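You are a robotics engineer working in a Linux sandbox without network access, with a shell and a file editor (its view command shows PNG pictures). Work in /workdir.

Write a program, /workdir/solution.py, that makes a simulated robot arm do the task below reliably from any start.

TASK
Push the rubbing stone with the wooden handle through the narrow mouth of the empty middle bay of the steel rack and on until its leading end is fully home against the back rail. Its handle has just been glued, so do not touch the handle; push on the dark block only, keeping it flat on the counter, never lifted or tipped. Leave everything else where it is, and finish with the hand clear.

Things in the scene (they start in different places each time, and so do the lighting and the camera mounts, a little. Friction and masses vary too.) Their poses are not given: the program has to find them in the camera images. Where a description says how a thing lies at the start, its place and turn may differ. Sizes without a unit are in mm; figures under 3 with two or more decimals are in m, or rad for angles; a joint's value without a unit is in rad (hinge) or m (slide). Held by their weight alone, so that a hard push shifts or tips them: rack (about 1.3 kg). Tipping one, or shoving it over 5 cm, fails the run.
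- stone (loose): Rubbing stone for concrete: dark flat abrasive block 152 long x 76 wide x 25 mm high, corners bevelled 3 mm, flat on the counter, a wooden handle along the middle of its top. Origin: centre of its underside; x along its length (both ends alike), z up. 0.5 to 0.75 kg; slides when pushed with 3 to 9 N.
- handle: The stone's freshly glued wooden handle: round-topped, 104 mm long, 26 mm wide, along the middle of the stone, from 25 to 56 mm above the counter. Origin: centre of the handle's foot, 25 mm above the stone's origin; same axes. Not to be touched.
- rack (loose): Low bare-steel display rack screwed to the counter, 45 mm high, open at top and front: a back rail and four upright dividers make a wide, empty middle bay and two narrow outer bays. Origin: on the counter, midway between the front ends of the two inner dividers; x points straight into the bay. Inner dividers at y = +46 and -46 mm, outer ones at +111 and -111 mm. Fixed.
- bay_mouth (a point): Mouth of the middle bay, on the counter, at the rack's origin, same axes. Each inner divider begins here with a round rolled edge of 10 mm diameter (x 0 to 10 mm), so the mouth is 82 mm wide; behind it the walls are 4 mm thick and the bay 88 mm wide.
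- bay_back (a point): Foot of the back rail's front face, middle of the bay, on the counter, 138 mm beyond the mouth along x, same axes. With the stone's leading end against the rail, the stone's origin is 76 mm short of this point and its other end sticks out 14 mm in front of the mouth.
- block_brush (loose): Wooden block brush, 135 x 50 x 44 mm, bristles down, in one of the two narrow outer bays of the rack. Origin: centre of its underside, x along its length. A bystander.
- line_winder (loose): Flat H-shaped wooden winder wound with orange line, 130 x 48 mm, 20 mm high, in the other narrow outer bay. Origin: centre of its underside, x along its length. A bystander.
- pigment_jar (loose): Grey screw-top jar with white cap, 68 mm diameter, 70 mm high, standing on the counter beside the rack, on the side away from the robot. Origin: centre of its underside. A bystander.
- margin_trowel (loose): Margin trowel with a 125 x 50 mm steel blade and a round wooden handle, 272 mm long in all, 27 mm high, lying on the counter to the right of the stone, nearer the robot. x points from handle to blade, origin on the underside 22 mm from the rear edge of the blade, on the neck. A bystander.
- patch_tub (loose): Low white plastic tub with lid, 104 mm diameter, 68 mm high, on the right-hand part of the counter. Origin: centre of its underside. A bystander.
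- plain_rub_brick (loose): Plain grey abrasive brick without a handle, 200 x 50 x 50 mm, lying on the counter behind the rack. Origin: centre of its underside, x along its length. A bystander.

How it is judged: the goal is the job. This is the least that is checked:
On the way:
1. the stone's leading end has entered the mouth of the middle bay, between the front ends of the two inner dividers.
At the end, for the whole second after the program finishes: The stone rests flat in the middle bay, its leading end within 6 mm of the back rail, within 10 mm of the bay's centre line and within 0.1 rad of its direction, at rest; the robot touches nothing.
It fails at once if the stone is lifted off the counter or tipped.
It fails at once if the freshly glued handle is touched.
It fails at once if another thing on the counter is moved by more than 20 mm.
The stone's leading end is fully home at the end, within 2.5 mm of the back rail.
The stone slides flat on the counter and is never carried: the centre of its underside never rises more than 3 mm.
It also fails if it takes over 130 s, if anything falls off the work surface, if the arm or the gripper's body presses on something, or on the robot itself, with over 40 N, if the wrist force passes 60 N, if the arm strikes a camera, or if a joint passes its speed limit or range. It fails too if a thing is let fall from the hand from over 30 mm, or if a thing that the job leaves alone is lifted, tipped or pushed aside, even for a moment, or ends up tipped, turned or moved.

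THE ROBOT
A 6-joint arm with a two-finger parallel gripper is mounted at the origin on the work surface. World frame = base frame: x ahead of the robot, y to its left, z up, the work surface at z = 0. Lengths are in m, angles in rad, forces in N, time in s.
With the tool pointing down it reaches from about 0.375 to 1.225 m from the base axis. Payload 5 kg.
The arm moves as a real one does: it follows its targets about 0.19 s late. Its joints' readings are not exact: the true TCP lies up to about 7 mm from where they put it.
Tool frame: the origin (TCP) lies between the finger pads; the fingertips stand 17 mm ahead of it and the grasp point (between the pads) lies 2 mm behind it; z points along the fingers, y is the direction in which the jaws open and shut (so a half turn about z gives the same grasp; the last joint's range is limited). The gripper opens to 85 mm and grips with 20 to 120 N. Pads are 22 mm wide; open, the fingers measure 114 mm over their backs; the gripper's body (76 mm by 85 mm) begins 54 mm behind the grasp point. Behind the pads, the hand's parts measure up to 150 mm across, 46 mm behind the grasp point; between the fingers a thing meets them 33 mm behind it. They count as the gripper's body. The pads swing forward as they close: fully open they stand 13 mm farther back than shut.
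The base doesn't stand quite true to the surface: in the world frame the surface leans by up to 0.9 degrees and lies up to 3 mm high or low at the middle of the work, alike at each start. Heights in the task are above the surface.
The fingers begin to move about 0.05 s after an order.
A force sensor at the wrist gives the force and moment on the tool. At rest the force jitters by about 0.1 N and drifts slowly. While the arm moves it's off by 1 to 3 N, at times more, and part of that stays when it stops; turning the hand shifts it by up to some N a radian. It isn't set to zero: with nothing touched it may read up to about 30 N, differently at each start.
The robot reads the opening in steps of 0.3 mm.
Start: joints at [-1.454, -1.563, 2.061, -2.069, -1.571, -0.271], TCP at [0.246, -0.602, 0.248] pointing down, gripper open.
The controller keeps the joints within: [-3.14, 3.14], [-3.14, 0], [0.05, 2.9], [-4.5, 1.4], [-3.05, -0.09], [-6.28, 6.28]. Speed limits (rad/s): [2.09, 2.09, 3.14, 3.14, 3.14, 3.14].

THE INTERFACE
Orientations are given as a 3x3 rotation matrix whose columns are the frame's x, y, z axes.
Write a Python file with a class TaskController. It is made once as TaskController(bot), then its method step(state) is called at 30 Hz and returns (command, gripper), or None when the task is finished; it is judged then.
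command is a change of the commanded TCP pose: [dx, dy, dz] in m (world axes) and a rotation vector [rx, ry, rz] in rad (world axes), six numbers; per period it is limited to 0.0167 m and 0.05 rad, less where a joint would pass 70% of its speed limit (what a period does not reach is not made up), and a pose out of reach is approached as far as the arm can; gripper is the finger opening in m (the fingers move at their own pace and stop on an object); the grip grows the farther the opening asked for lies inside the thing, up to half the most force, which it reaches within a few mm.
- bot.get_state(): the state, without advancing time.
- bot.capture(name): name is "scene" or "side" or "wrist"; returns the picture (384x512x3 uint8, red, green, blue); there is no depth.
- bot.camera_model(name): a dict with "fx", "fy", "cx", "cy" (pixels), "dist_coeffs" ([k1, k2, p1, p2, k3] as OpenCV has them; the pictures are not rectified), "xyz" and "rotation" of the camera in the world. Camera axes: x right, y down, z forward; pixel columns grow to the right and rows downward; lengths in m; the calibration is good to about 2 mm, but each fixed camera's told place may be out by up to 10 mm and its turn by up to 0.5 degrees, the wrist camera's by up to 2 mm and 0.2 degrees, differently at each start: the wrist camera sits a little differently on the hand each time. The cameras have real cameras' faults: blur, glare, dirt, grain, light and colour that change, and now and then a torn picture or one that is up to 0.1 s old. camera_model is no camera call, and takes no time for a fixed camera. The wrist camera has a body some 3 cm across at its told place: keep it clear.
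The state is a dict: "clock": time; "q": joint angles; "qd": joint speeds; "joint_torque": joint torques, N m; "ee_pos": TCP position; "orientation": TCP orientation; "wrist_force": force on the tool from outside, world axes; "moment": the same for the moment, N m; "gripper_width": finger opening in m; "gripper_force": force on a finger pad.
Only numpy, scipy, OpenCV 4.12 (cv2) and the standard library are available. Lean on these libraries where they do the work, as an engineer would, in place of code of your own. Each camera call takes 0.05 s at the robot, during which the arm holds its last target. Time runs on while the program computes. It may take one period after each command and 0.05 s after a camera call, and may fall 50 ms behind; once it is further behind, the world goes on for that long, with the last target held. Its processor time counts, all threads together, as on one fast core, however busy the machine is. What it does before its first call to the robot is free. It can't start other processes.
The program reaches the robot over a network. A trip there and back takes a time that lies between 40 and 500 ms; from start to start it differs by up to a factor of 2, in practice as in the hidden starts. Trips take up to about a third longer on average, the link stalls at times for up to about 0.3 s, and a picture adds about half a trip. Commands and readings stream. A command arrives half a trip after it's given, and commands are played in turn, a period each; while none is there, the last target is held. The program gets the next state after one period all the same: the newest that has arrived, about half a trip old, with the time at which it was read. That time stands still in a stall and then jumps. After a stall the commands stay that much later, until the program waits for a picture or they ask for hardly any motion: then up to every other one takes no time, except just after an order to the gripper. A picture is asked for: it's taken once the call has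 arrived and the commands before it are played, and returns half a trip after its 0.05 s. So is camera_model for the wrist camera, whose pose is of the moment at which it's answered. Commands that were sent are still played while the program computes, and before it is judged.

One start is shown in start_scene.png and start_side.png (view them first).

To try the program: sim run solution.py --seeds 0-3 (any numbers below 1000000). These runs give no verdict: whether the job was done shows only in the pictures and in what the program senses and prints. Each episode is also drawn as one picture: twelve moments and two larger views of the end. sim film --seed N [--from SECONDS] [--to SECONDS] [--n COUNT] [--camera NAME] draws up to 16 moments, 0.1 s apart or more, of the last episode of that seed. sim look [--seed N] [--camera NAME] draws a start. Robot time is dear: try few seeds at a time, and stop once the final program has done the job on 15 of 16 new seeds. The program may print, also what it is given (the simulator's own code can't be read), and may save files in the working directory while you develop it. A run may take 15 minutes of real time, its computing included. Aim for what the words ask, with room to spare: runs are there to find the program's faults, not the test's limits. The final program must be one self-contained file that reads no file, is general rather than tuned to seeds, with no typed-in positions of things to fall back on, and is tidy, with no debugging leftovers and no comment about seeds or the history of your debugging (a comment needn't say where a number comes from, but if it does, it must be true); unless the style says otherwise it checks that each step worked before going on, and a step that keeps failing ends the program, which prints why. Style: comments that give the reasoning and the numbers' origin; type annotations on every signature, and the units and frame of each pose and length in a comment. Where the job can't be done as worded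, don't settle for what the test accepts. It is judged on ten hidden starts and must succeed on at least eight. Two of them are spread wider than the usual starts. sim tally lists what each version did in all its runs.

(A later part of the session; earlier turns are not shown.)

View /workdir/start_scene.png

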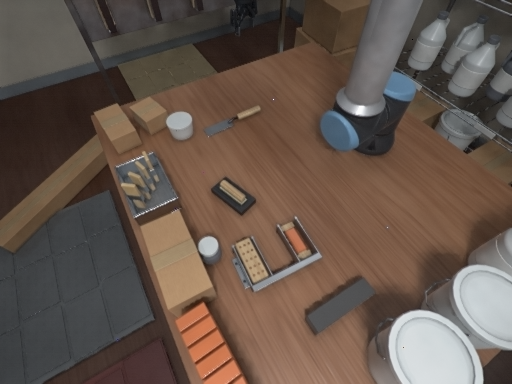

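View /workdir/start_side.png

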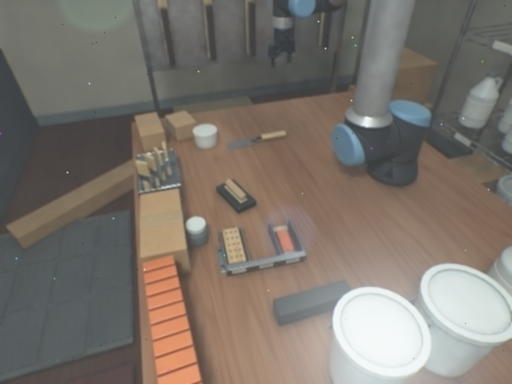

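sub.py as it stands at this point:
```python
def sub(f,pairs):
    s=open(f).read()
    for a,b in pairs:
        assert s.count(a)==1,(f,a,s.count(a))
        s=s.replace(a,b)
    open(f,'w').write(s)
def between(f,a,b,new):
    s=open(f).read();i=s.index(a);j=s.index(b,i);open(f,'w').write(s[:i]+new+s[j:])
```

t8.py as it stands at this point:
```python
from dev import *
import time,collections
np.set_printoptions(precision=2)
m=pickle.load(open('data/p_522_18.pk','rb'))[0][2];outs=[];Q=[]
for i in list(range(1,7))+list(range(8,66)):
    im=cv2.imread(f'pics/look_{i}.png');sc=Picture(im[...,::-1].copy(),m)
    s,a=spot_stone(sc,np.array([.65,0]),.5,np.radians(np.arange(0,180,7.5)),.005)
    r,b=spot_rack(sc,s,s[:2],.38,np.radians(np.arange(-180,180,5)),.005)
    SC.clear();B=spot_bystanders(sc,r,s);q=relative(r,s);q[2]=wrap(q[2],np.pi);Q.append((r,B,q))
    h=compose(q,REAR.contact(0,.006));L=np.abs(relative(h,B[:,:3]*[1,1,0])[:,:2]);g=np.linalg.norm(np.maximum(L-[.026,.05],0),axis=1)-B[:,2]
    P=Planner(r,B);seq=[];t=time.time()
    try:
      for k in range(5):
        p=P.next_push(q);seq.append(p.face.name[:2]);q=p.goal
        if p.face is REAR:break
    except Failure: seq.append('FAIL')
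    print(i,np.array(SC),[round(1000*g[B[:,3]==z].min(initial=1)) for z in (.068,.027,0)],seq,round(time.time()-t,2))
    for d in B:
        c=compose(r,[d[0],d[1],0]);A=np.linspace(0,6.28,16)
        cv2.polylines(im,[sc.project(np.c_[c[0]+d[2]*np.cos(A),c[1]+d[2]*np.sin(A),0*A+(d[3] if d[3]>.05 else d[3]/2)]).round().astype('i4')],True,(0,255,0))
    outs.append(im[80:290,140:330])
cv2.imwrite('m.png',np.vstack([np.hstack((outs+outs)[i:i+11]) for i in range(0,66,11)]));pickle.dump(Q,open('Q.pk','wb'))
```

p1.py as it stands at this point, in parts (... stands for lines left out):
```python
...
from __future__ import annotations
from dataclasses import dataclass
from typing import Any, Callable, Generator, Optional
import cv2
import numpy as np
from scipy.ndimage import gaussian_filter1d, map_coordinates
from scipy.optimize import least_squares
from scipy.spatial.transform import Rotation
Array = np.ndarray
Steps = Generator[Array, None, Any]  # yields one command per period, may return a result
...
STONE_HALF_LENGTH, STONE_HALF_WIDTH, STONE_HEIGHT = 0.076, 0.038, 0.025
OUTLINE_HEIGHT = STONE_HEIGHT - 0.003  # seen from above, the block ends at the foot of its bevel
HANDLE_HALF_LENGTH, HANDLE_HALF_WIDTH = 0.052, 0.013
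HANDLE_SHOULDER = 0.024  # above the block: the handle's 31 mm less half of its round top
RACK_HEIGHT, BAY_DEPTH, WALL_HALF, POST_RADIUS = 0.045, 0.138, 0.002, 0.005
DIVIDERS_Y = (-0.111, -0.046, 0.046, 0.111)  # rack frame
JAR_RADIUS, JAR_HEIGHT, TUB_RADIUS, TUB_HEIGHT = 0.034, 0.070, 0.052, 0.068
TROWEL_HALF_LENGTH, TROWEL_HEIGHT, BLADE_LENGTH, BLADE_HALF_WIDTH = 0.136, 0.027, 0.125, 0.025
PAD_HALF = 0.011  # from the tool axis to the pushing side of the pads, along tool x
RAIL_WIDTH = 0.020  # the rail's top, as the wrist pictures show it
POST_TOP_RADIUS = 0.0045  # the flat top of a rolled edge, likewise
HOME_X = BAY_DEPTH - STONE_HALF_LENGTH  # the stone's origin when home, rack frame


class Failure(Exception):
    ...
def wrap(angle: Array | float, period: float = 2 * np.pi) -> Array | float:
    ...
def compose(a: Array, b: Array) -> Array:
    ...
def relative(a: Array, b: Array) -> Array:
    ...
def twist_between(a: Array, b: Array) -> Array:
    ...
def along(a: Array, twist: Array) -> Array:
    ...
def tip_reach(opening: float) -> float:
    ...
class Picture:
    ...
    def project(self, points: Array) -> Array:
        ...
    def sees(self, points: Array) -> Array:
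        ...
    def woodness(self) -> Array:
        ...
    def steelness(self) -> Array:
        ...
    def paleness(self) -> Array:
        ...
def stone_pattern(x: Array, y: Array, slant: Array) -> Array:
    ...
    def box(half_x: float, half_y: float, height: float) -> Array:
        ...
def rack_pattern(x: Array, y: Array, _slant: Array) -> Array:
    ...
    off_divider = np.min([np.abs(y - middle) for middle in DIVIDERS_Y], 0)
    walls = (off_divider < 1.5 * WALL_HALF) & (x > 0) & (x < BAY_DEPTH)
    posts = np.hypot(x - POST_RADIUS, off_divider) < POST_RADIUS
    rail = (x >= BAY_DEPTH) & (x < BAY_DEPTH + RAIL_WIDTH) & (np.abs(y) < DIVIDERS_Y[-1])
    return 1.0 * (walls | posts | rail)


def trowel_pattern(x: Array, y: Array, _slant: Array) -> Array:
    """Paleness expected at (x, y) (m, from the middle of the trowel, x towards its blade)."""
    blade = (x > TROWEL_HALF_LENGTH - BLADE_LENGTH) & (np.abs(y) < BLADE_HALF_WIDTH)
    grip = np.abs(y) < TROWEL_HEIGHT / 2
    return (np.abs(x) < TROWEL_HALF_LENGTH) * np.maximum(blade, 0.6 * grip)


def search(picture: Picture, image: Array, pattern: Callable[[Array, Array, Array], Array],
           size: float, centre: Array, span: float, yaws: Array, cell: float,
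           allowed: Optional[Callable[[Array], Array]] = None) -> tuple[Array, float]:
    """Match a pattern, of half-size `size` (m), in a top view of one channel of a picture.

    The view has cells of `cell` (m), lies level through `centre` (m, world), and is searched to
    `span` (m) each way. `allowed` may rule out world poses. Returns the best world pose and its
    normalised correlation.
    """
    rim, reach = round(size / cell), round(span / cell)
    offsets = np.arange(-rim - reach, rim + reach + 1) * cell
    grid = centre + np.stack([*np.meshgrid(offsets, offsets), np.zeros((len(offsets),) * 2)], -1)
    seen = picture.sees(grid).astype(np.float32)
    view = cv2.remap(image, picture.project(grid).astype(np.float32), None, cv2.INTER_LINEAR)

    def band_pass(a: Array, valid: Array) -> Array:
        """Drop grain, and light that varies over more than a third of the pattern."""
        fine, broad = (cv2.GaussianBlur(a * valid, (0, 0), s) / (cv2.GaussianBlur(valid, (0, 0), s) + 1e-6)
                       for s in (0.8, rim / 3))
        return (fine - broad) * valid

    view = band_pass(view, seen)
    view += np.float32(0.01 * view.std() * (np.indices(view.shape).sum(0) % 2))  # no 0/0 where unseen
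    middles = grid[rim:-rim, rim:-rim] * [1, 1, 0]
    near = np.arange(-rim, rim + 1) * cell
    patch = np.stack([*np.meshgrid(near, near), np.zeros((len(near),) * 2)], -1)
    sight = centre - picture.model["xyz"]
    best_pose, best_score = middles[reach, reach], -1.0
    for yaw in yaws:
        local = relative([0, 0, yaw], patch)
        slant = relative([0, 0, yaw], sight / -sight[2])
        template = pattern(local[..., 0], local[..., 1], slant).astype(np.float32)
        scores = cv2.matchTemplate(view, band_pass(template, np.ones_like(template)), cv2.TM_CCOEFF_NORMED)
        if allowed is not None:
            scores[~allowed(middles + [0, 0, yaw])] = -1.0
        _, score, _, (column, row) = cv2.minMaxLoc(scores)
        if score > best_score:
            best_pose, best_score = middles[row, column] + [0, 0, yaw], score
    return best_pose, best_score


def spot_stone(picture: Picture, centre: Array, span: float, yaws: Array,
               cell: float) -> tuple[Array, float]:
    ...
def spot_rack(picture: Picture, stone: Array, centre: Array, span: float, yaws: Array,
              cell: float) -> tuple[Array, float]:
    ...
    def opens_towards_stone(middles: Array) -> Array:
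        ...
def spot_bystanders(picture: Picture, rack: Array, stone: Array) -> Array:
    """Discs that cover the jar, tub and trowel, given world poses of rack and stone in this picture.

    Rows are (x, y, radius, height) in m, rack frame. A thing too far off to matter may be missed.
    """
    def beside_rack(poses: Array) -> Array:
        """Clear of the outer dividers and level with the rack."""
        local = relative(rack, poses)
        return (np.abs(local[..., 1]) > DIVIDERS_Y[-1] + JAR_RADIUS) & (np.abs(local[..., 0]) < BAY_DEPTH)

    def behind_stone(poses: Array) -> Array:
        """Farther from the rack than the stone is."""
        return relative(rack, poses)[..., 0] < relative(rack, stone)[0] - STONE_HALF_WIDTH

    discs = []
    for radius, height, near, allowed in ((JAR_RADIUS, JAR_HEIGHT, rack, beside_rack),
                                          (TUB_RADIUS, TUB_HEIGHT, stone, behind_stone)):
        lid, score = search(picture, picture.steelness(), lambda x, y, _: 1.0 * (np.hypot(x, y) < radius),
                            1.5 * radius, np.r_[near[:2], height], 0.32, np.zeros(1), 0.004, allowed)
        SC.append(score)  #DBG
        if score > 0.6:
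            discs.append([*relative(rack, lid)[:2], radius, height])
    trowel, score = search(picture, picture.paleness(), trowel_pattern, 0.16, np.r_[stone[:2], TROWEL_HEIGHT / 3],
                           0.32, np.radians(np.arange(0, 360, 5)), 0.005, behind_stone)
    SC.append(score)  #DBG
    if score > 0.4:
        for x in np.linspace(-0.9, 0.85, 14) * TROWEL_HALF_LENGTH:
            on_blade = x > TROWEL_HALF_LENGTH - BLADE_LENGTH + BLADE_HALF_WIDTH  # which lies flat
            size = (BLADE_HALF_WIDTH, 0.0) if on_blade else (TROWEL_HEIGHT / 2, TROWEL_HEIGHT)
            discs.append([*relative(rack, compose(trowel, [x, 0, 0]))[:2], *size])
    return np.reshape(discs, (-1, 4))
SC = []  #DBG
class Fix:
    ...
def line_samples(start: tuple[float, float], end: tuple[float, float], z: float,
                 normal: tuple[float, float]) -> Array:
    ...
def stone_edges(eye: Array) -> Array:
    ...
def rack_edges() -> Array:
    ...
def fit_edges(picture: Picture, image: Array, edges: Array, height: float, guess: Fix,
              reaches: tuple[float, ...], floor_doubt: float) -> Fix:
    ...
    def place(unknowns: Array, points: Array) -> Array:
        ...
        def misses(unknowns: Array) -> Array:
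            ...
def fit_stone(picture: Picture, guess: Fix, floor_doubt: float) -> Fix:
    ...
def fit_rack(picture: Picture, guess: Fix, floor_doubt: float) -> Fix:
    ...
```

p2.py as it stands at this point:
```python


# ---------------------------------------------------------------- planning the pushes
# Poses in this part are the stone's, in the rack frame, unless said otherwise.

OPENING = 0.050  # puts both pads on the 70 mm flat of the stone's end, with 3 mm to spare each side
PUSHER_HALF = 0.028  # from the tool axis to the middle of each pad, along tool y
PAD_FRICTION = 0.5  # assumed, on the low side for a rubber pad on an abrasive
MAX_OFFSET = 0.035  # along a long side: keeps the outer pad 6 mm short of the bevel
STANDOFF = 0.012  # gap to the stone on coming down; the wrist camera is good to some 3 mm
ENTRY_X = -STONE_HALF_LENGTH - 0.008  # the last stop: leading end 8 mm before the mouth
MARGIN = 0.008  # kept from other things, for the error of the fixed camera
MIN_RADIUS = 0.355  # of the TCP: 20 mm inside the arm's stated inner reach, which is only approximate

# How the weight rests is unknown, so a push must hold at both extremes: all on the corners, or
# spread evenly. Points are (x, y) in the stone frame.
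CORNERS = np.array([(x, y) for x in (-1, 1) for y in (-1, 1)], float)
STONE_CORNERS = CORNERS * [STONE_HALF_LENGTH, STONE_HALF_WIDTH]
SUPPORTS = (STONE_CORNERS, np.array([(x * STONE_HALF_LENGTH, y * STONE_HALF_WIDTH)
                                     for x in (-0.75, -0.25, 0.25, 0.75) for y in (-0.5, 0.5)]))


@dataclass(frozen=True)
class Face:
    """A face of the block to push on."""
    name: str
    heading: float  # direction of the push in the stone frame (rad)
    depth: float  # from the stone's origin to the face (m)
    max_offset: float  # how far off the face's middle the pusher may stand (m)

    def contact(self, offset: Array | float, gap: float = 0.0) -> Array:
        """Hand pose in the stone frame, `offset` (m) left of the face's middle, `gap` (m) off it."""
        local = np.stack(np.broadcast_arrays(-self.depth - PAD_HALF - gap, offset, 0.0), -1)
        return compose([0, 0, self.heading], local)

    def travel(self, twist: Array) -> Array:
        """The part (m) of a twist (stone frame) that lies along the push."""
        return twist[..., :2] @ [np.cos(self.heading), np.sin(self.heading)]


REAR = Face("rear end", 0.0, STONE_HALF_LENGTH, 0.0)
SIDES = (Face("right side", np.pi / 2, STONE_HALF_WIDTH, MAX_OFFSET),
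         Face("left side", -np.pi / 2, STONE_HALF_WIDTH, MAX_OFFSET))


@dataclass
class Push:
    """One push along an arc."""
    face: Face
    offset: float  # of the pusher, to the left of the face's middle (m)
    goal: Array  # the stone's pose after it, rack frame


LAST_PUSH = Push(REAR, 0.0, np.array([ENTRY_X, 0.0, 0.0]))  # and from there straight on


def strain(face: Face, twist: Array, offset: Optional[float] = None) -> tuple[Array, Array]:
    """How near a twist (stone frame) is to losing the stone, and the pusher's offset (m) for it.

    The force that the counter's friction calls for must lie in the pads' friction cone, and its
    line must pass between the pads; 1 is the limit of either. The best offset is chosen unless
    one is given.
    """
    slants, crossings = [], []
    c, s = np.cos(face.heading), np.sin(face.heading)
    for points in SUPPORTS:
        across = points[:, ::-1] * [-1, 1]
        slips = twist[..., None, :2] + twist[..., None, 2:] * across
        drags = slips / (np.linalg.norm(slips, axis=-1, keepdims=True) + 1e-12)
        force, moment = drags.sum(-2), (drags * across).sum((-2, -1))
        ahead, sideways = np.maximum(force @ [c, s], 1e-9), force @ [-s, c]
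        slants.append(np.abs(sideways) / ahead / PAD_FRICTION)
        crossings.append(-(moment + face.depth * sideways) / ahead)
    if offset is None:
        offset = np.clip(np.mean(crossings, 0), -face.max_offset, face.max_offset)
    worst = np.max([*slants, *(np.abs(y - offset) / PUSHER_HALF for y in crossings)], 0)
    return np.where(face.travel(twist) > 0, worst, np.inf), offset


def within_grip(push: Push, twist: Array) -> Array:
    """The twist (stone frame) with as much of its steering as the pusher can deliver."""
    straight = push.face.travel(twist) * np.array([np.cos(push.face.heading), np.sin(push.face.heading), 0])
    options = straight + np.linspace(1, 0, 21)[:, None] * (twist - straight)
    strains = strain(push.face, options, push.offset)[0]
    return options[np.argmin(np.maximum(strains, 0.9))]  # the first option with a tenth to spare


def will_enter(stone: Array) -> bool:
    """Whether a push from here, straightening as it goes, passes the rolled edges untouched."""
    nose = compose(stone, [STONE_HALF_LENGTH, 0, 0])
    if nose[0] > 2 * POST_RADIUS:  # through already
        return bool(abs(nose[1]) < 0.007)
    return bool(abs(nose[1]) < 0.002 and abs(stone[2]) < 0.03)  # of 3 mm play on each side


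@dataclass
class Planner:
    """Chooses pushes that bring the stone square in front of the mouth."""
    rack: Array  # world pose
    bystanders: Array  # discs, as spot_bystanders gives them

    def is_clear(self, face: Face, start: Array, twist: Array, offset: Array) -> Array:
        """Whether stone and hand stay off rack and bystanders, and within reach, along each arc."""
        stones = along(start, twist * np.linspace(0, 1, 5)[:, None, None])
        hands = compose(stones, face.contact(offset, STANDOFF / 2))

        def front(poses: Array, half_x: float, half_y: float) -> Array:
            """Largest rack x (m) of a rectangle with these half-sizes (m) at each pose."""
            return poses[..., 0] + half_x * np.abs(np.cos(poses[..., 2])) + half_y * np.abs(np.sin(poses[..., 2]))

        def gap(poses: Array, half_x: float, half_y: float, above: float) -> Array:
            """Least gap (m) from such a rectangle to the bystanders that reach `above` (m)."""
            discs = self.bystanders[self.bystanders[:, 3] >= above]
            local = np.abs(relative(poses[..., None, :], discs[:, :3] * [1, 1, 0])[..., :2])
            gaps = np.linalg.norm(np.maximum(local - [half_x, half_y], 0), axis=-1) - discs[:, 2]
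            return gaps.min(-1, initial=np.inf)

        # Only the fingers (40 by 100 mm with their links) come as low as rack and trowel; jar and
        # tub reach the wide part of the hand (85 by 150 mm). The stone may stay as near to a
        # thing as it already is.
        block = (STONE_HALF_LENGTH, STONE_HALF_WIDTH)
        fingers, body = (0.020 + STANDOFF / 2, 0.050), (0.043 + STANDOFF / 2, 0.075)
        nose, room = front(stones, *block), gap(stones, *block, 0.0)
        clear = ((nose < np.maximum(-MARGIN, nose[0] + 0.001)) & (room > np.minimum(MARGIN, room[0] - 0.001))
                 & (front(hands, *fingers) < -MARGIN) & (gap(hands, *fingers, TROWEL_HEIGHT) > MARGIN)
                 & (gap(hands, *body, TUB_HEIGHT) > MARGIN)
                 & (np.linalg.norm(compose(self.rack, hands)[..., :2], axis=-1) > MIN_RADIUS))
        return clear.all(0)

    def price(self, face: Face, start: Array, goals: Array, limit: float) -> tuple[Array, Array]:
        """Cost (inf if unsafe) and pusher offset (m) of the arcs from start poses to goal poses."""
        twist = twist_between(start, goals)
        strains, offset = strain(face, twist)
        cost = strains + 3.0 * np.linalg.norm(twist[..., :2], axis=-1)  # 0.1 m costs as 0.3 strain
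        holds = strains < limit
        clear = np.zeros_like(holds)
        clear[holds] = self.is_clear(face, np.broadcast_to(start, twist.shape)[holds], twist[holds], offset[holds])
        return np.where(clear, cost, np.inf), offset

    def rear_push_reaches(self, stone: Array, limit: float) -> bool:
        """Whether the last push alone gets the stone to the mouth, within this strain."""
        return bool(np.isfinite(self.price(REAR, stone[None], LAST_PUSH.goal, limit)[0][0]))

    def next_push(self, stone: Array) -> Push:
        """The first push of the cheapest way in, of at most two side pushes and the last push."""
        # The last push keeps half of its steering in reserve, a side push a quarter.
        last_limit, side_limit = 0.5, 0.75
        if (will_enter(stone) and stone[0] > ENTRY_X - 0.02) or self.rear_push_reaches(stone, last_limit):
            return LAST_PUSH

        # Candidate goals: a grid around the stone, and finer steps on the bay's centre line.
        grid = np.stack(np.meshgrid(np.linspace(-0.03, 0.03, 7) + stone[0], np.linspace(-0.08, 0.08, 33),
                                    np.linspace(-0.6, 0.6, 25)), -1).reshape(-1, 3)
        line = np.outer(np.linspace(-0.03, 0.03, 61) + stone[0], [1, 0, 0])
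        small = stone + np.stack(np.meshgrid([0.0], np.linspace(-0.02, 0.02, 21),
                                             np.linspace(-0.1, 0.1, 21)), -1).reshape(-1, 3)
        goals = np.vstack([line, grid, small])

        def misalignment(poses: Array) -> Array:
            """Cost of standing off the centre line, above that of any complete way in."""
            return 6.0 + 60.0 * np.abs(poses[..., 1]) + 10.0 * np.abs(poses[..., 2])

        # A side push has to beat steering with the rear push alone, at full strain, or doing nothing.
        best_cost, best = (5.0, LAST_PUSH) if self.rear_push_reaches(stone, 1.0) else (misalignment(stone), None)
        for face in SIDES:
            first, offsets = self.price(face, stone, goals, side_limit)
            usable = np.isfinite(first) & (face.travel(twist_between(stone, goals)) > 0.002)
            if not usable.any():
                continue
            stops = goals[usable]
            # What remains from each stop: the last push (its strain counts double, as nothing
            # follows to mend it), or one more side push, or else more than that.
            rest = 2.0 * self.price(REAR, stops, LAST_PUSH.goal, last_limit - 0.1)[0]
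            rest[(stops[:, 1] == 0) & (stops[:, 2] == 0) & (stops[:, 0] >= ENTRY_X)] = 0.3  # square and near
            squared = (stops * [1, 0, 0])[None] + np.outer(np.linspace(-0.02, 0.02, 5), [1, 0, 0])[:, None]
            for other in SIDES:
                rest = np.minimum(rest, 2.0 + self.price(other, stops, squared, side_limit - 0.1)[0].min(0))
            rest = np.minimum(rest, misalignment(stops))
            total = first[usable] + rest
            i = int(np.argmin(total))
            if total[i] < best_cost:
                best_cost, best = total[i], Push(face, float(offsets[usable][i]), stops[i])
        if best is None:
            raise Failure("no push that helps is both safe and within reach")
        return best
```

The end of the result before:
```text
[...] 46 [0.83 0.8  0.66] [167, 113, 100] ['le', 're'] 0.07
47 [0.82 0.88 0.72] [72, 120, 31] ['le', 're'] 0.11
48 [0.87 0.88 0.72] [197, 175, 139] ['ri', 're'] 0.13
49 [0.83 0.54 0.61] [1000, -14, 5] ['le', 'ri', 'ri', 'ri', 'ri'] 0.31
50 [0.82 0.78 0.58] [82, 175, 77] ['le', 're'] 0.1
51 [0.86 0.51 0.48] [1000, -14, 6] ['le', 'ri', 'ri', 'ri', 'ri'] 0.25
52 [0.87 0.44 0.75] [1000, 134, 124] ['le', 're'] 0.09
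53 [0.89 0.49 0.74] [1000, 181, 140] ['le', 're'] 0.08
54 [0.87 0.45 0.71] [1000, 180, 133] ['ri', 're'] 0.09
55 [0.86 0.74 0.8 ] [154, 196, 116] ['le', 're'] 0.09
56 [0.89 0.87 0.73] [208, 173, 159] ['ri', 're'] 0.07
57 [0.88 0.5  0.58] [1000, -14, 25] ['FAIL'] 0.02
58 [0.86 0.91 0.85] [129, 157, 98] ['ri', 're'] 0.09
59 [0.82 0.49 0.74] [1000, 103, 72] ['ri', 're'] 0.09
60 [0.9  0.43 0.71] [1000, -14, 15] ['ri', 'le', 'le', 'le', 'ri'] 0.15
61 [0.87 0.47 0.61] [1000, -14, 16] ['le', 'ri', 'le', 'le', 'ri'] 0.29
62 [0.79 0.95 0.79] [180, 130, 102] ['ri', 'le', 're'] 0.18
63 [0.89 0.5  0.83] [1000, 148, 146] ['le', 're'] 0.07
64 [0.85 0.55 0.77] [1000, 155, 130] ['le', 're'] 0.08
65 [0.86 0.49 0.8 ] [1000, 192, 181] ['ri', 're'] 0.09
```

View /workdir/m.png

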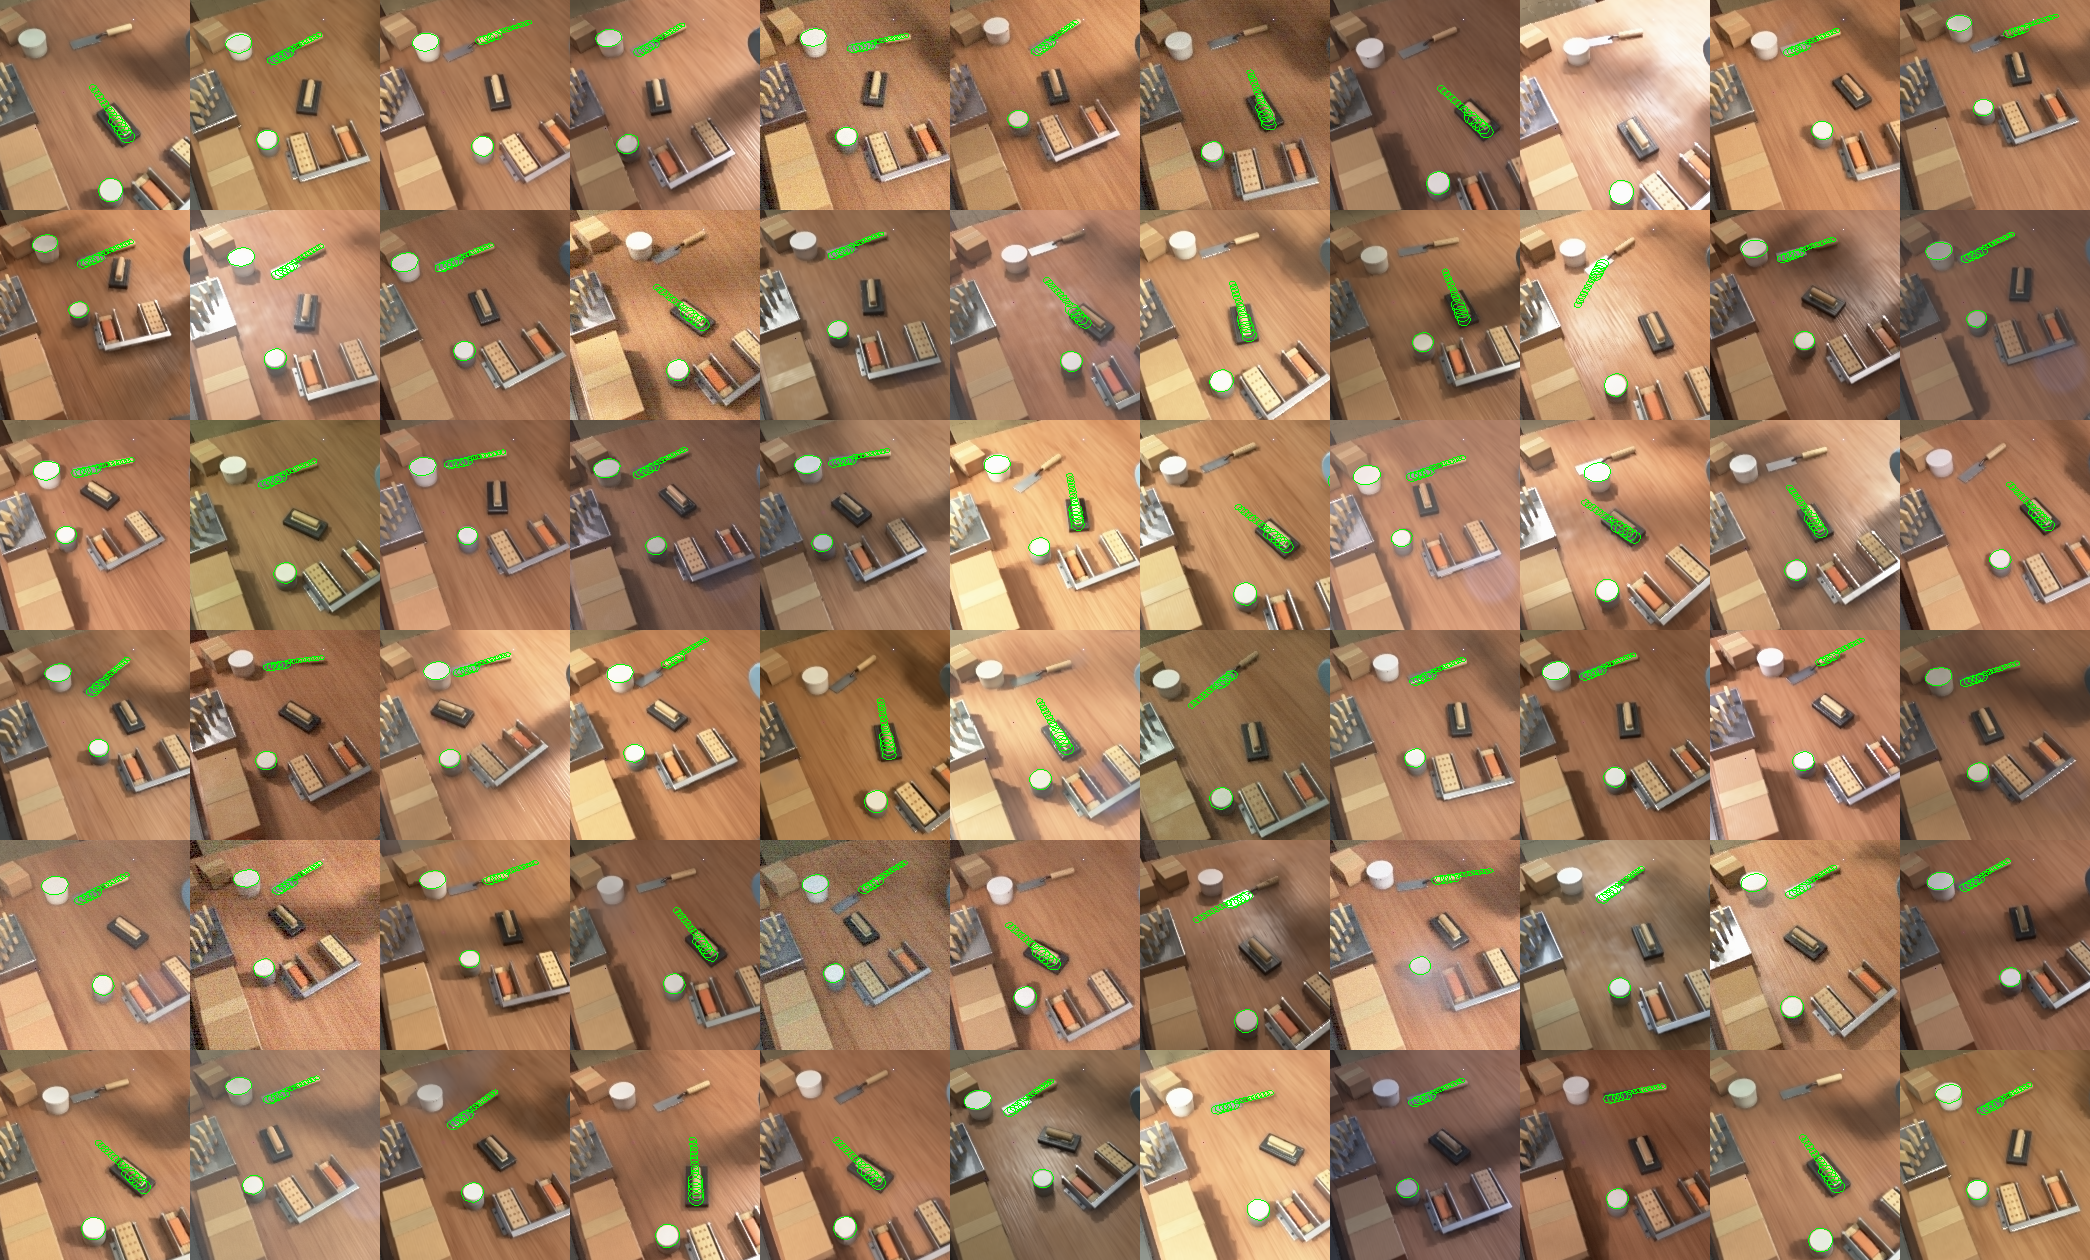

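```bash
cd /workdir; python3 - <<'E'
from sub import *
between('p1.py','def trowel_pattern','def search','''def blade_pattern(x: Array, y: Array, _slant: Array) -> Array:
    """Steelness expected at (x, y) (m, from the middle of the trowel's blade, x along it)."""
    return 1.0 * ((np.abs(x) < BLADE_LENGTH / 2) & (np.abs(y) < BLADE_HALF_WIDTH))


def trowel_pattern(x: Array, y: Array, slant: Array) -> Array:
    """Paleness expected at (x, y) (m, as for the blade, x away from the grip)."""
    grip = (x > BLADE_LENGTH / 2 - TROWEL_LENGTH) & (x < 0) & (np.abs(y) < TROWEL_HEIGHT / 2)
    return np.maximum(blade_pattern(x, y, slant), 0.6 * grip)


''')
between('p1.py','    trowel, score = search','    return np.reshape(discs','''    blade, score = search(picture, picture.steelness(), blade_pattern, 0.085, np.r_[stone[:2], 0.0], 0.5,
                          np.radians(np.arange(0, 180, 5)), 0.005, behind_stone)
    SC.append(score)  #DBG
    if score > 0.7:
        # The blade is the surest to find; the whole pattern then tells at which end the grip is.
        blade, _ = search(picture, picture.paleness(), trowel_pattern, 0.22, np.r_[blade[:2], TROWEL_HEIGHT / 3],
                          0.015, blade[2] + np.radians([-5, 0, 5, 175, 180, 185]), 0.005)
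        for x in np.arange(BLADE_LENGTH / 2 - BLADE_HALF_WIDTH, BLADE_LENGTH / 2 - TROWEL_LENGTH, -0.015):
            on_blade = x > BLADE_HALF_WIDTH - BLADE_LENGTH / 2  # which lies flat
            size = (BLADE_HALF_WIDTH, 0.0) if on_blade else (TROWEL_HEIGHT / 2, TROWEL_HEIGHT)
            discs.append([*relative(rack, compose(blade, [x, 0, 0]))[:2], *size])
''')
sub('p1.py',[('TROWEL_HALF_LENGTH, TROWEL_HEIGHT, BLADE_LENGTH, BLADE_HALF_WIDTH = 0.136,','TROWEL_LENGTH, TROWEL_HEIGHT, BLADE_LENGTH, BLADE_HALF_WIDTH = 0.272,'),
('''        """Farther from the rack than the stone is."""
        return relative(rack, poses)[..., 0] < relative(rack, stone)[0] - STONE_HALF_WIDTH
''','''        """Clear of the stone, and farther from the rack."""
        apart = np.linalg.norm(poses[..., :2] - stone[:2], axis=-1) > STONE_HALF_LENGTH + BLADE_HALF_WIDTH
        return apart & (relative(rack, poses)[..., 0] < relative(rack, stone)[0])
'''),('if score > 0.6:','if score > 0.7:')])
between('p2.py','        # Only the fingers (40','        return clear.all','''        # Half-sizes of the hand by height, lengthened by the standoff: the fingertips come as low
        # as the trowel, their links as low as the rack, and the knuckles as low as jar and tub.
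        # The stone may stay as near to a thing as it already is.
        block = (STONE_HALF_LENGTH, STONE_HALF_WIDTH)
        tips, links, knuckles = np.array([(0.014, 0.043), (0.020, 0.050), (0.020, 0.075)]) + [STANDOFF / 2, 0]
        nose, room = front(stones, *block), gap(stones, *block, 0.0)
        clear = ((nose < np.maximum(-MARGIN, nose[0] + 0.001)) & (room > np.minimum(MARGIN, room[0] - 0.001))
                 & (gap(hands, *tips, TROWEL_HEIGHT) > MARGIN) & (front(hands, *links) < -MARGIN)
                 & (gap(hands, *knuckles, TUB_HEIGHT) > MARGIN)
                 & (np.linalg.norm(compose(self.rack, hands)[..., :2], axis=-1) > MIN_RADIUS))
''')
s=open('p2.py').read();s=s[:s.index('    def rear_push_reaches')]+'''    def last_price(self, stones: Array, limit: float) -> Array:
        """Cost (inf if unsafe, or over the strain `limit`) of the last push from each of these poses."""
        at_mouth = (stones[..., 0] > ENTRY_X - 0.01) & will_enter(stones)
        return np.where(at_mouth, 0.3, self.price(REAR, stones, LAST_PUSH.goal, limit)[0])

    def next_push(self, stone: Array) -> Push:
        """The first push of the cheapest way in, of at most two side pushes and the last push."""
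        # The last push keeps half of its steering in reserve and a side push a quarter; pushes
        # planned ahead keep a tenth more, for the error of the push before them.
        last_limit, side_limit, ahead = 0.5, 0.75, 0.1
        if np.isfinite(self.last_price(stone[None], last_limit)[0]):
            return LAST_PUSH

        def lattice(*axes: Array) -> Array:
            """All poses made of the given x (m), y (m) and yaw (rad) values."""
            return np.stack(np.meshgrid(*axes), -1).reshape(-1, 3)

        def misalignment(poses: Array) -> Array:
            """Cost of standing off the centre line, above that of any complete way in."""
            return 6.0 + 60.0 * np.abs(poses[..., 1]) + 10.0 * np.abs(poses[..., 2])

        # Candidate goals: on the centre line, on a coarse grid about it, and close to the stone.
        goals = np.vstack([
            lattice(stone[0] + np.linspace(-0.03, 0.03, 61), [0.0], [0.0]),
            lattice(stone[0] + np.linspace(-0.03, 0.03, 7), np.linspace(-0.08, 0.08, 33), np.linspace(-0.6, 0.6, 25)),
            stone + lattice([0.0], np.linspace(-0.02, 0.02, 21), np.linspace(-0.1, 0.1, 21))])
        squares = lattice(stone[0] + np.linspace(-0.04, 0.05, 10), [0.0], [0.0])[:, None]
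        from_squares = self.last_price(squares, last_limit)

        # A side push has to beat the last push alone at full strain, or else doing nothing.
        if np.isfinite(self.last_price(stone[None], 1.0)[0]):
            best_cost, best = 5.0, LAST_PUSH
        else:
            best_cost, best = misalignment(stone), None
        for face in SIDES:
            first, offsets = self.price(face, stone, goals, side_limit)
            usable = np.isfinite(first) & (face.travel(twist_between(stone, goals)) > 0.002)
            if not usable.any():
                continue
            stops = goals[usable]
            # What remains from each stop: the last push (it counts double, as nothing follows to
            # mend it), or one more side push first (its time counts 2), or more than that.
            rest = np.minimum(2.0 * self.last_price(stops, last_limit - ahead), misalignment(stops))
            for other in SIDES:
                second = self.price(other, stops, squares, side_limit - ahead)[0]
                rest = np.minimum(rest, 2.0 + (second + from_squares).min(0))
            total = first[usable] + rest
            i = int(np.argmin(total))
            if total[i] < best_cost:
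                best_cost, best = total[i], Push(face, float(offsets[usable][i]), stops[i])
        if best is None:
            raise Failure("no push that helps is both safe and within reach")
        return best
'''
open('p2.py','w').write(s)
between('p2.py','def will_enter','@dataclass\nclass Planner','''def will_enter(stone: Array) -> Array:
    """Whether a push from here, straightening as it goes, passes the rolled edges untouched."""
    x, y, yaw = np.moveaxis(compose(stone, [STONE_HALF_LENGTH, 0, 0]), -1, 0)  # the leading end
    # There are 3 mm of play on each side at the mouth, and 6 mm behind it.
    return np.where(x > 2 * POST_RADIUS, np.abs(y) < 0.006, (np.abs(y) < 0.002) & (np.abs(yaw) < 0.03))


''')
sub('p2.py',[('(nose < np.maximum(-MARGIN, nose[0] + 0.001))','(nose < np.maximum(-0.005, nose[0] + 0.001))'),("MARGIN = 0.008  # kept from other things,","MARGIN = 0.008  # kept from other things,")])
E
cat p1.py p2.py p3.py > dev.py; python3 t8.py
```

View /workdir/m.png

```text
1 [0.93 0.46 0.91] [1000, 306, 285] ['re'] 0.0
2 [0.85 0.6  0.89] [1000, 113, 100] ['ri', 'le', 're'] 0.27
3 [0.86 0.79 0.81] [184, 131, 114] ['ri', 're'] 0.11
4 [0.85 0.91 0.88] [148, 164, 115] ['ri', 're'] 0.12
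5 [0.88 0.82 0.92] [192, 108, 88] ['ri', 're'] 0.09
6 [0.85 0.44 0.91] [1000, 125, 71] ['re'] 0.0
8 [0.84 0.49 0.88] [1000, 266, 248] ['le', 're'] 0.15
9 [0.91 0.43 0.91] [1000, 288, 276] ['le', 're'] 0.14
10 [0.9  0.45 0.79] [1000, 55, 209] ['ri', 're'] 0.14
11 [0.87 0.43 0.84] [1000, 183, 175] ['le', 're'] 0.12
12 [0.86 0.86 0.84] [151, 55, 44] ['re'] 0.0
13 [0.84 0.91 0.9 ] [219, 5, 42] ['ri', 'le', 're'] 0.22
14 [0.86 0.94 0.94] [186, 118, 80] ['ri', 're'] 0.14
15 [0.85 0.82 0.92] [184, 139, 120] ['ri', 're'] 0.18
16 [0.88 0.48 0.83] [1000, 225, 170] ['le', 're'] 0.15
17 [0.91 0.41 0.89] [1000, 157, 141] ['ri', 're'] 0.18
18 [0.88 0.43 0.85] [1000, 289, 276] ['ri', 're'] 0.11
19 [0.89 0.45 0.82] [1000, 281, 246] ['ri', 're'] 0.12
20 [0.86 0.45 0.89] [1000, 245, 213] ['re'] 0.0
21 [0.88 0.44 0.94] [1000, 268, 231] ['re'] 0.0
22 [0.89 0.7  0.9 ] [1000, 152, 137] ['ri', 're'] 0.09
23 [0.86 0.83 0.79] [231, 127, 132] ['re'] 0.0
24 [0.85 0.79 0.91] [43, 43, 8] ['le', 're'] 0.15
25 [0.85 0.49 0.93] [1000, 131, 103] ['le', 're'] 0.06
26 [0.83 0.78 0.86] [183, 152, 90] ['ri', 're'] 0.1
27 [0.82 0.93 0.87] [120, 83, 74] ['re'] 0.0
28 [0.86 0.92 0.87] [80, 139, 125] ['ri', 're'] 0.15
29 [0.82 0.72 0.9 ] [215, 129, 119] ['ri', 'le', 're'] 0.29
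30 [0.89 0.61 0.88] [1000, 317, 305] ['le', 're'] 0.09
31 [0.84 0.82 0.89] [105, 38, 13] ['ri', 're'] 0.17
32 [0.91 0.6  0.61] [1000, 1000, 1000] ['le', 're'] 0.06
33 [0.9  0.46 0.9 ] [1000, 212, 201] ['ri', 're'] 0.13
34 [0.86 0.41 0.85] [1000, 222, 195] ['le', 're'] 0.15
35 [0.84 0.88 0.87] [156, 81, 46] ['re'] 0.0
36 [0.88 0.48 0.85] [1000, 184, 158] ['le', 're'] 0.1
37 [0.87 0.88 0.77] [22, 110, 151] ['le', 're'] 0.11
38 [0.87 0.84 0.73] [84, 106, 51] ['le', 'ri', 're'] 0.26
39 [0.85 0.36 0.73] [1000, 227, 184] ['ri', 're'] 0.09
40 [0.88 0.47 0.85] [1000, 211, 197] ['ri', 're'] 0.15
41 [0.84 0.48 0.94] [1000, 234, 177] ['re'] 0.0
42 [0.86 0.46 0.86] [1000, 138, 126] ['le', 're'] 0.14
43 [0.88 0.86 0.84] [199, 169, 156] ['ri', 're'] 0.09
44 [0.89 0.55 0.87] [1000, 108, 89] ['le', 're'] 0.13
45 [0.82 0.87 0.83] [102, 137, 114] ['ri', 're'] 0.16
46 [0.83 0.8  0.8 ] [167, 110, 99] ['le', 're'] 0.1
47 [0.82 0.88 0.86] [72, 103, 25] ['le', 're'] 0.14
48 [0.87 0.88 0.7 ] [197, 139, 148] ['ri', 're'] 0.15
49 [0.83 0.54 0.91] [1000, 244, 236] ['le', 'ri', 're'] 0.21
50 [0.82 0.78 0.8 ] [82, 20, -8] ['le', 're'] 0.16
51 [0.86 0.51 0.79] [1000, 225, 321] ['ri', 're'] 0.09
52 [0.87 0.44 0.94] [1000, 162, 126] ['le', 're'] 0.14
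53 [0.89 0.49 0.79] [1000, 140, 139] ['le', 're'] 0.12
54 [0.87 0.45 0.95] [1000, 180, 139] ['ri', 're'] 0.14
55 [0.86 0.74 0.94] [154, 193, 125] ['le', 're'] 0.13
56 [0.89 0.87 0.74] [208, 185, 190] ['ri', 're'] 0.11
57 [0.88 0.5  0.71] [1000, 291, 328] ['le', 're'] 0.07
58 [0.86 0.91 0.89] [129, 148, 100] ['ri', 're'] 0.15
59 [0.82 0.49 0.89] [1000, 100, 72] ['ri', 're'] 0.14
60 [0.9  0.43 0.92] [1000, 283, 242] ['ri', 're'] 0.09
61 [0.87 0.47 0.87] [1000, 291, 238] ['le', 're'] 0.1
62 [0.79 0.95 0.93] [180, 127, 108] ['le', 'ri', 're'] 0.23
63 [0.89 0.5  0.92] [1000, 152, 151] ['le', 're'] 0.1
64 [0.85 0.55 0.87] [1000, 149, 132] ['le', 're'] 0.12
65 [0.86 0.49 0.88] [1000, 190, 179] ['ri', 're'] 0.15
```

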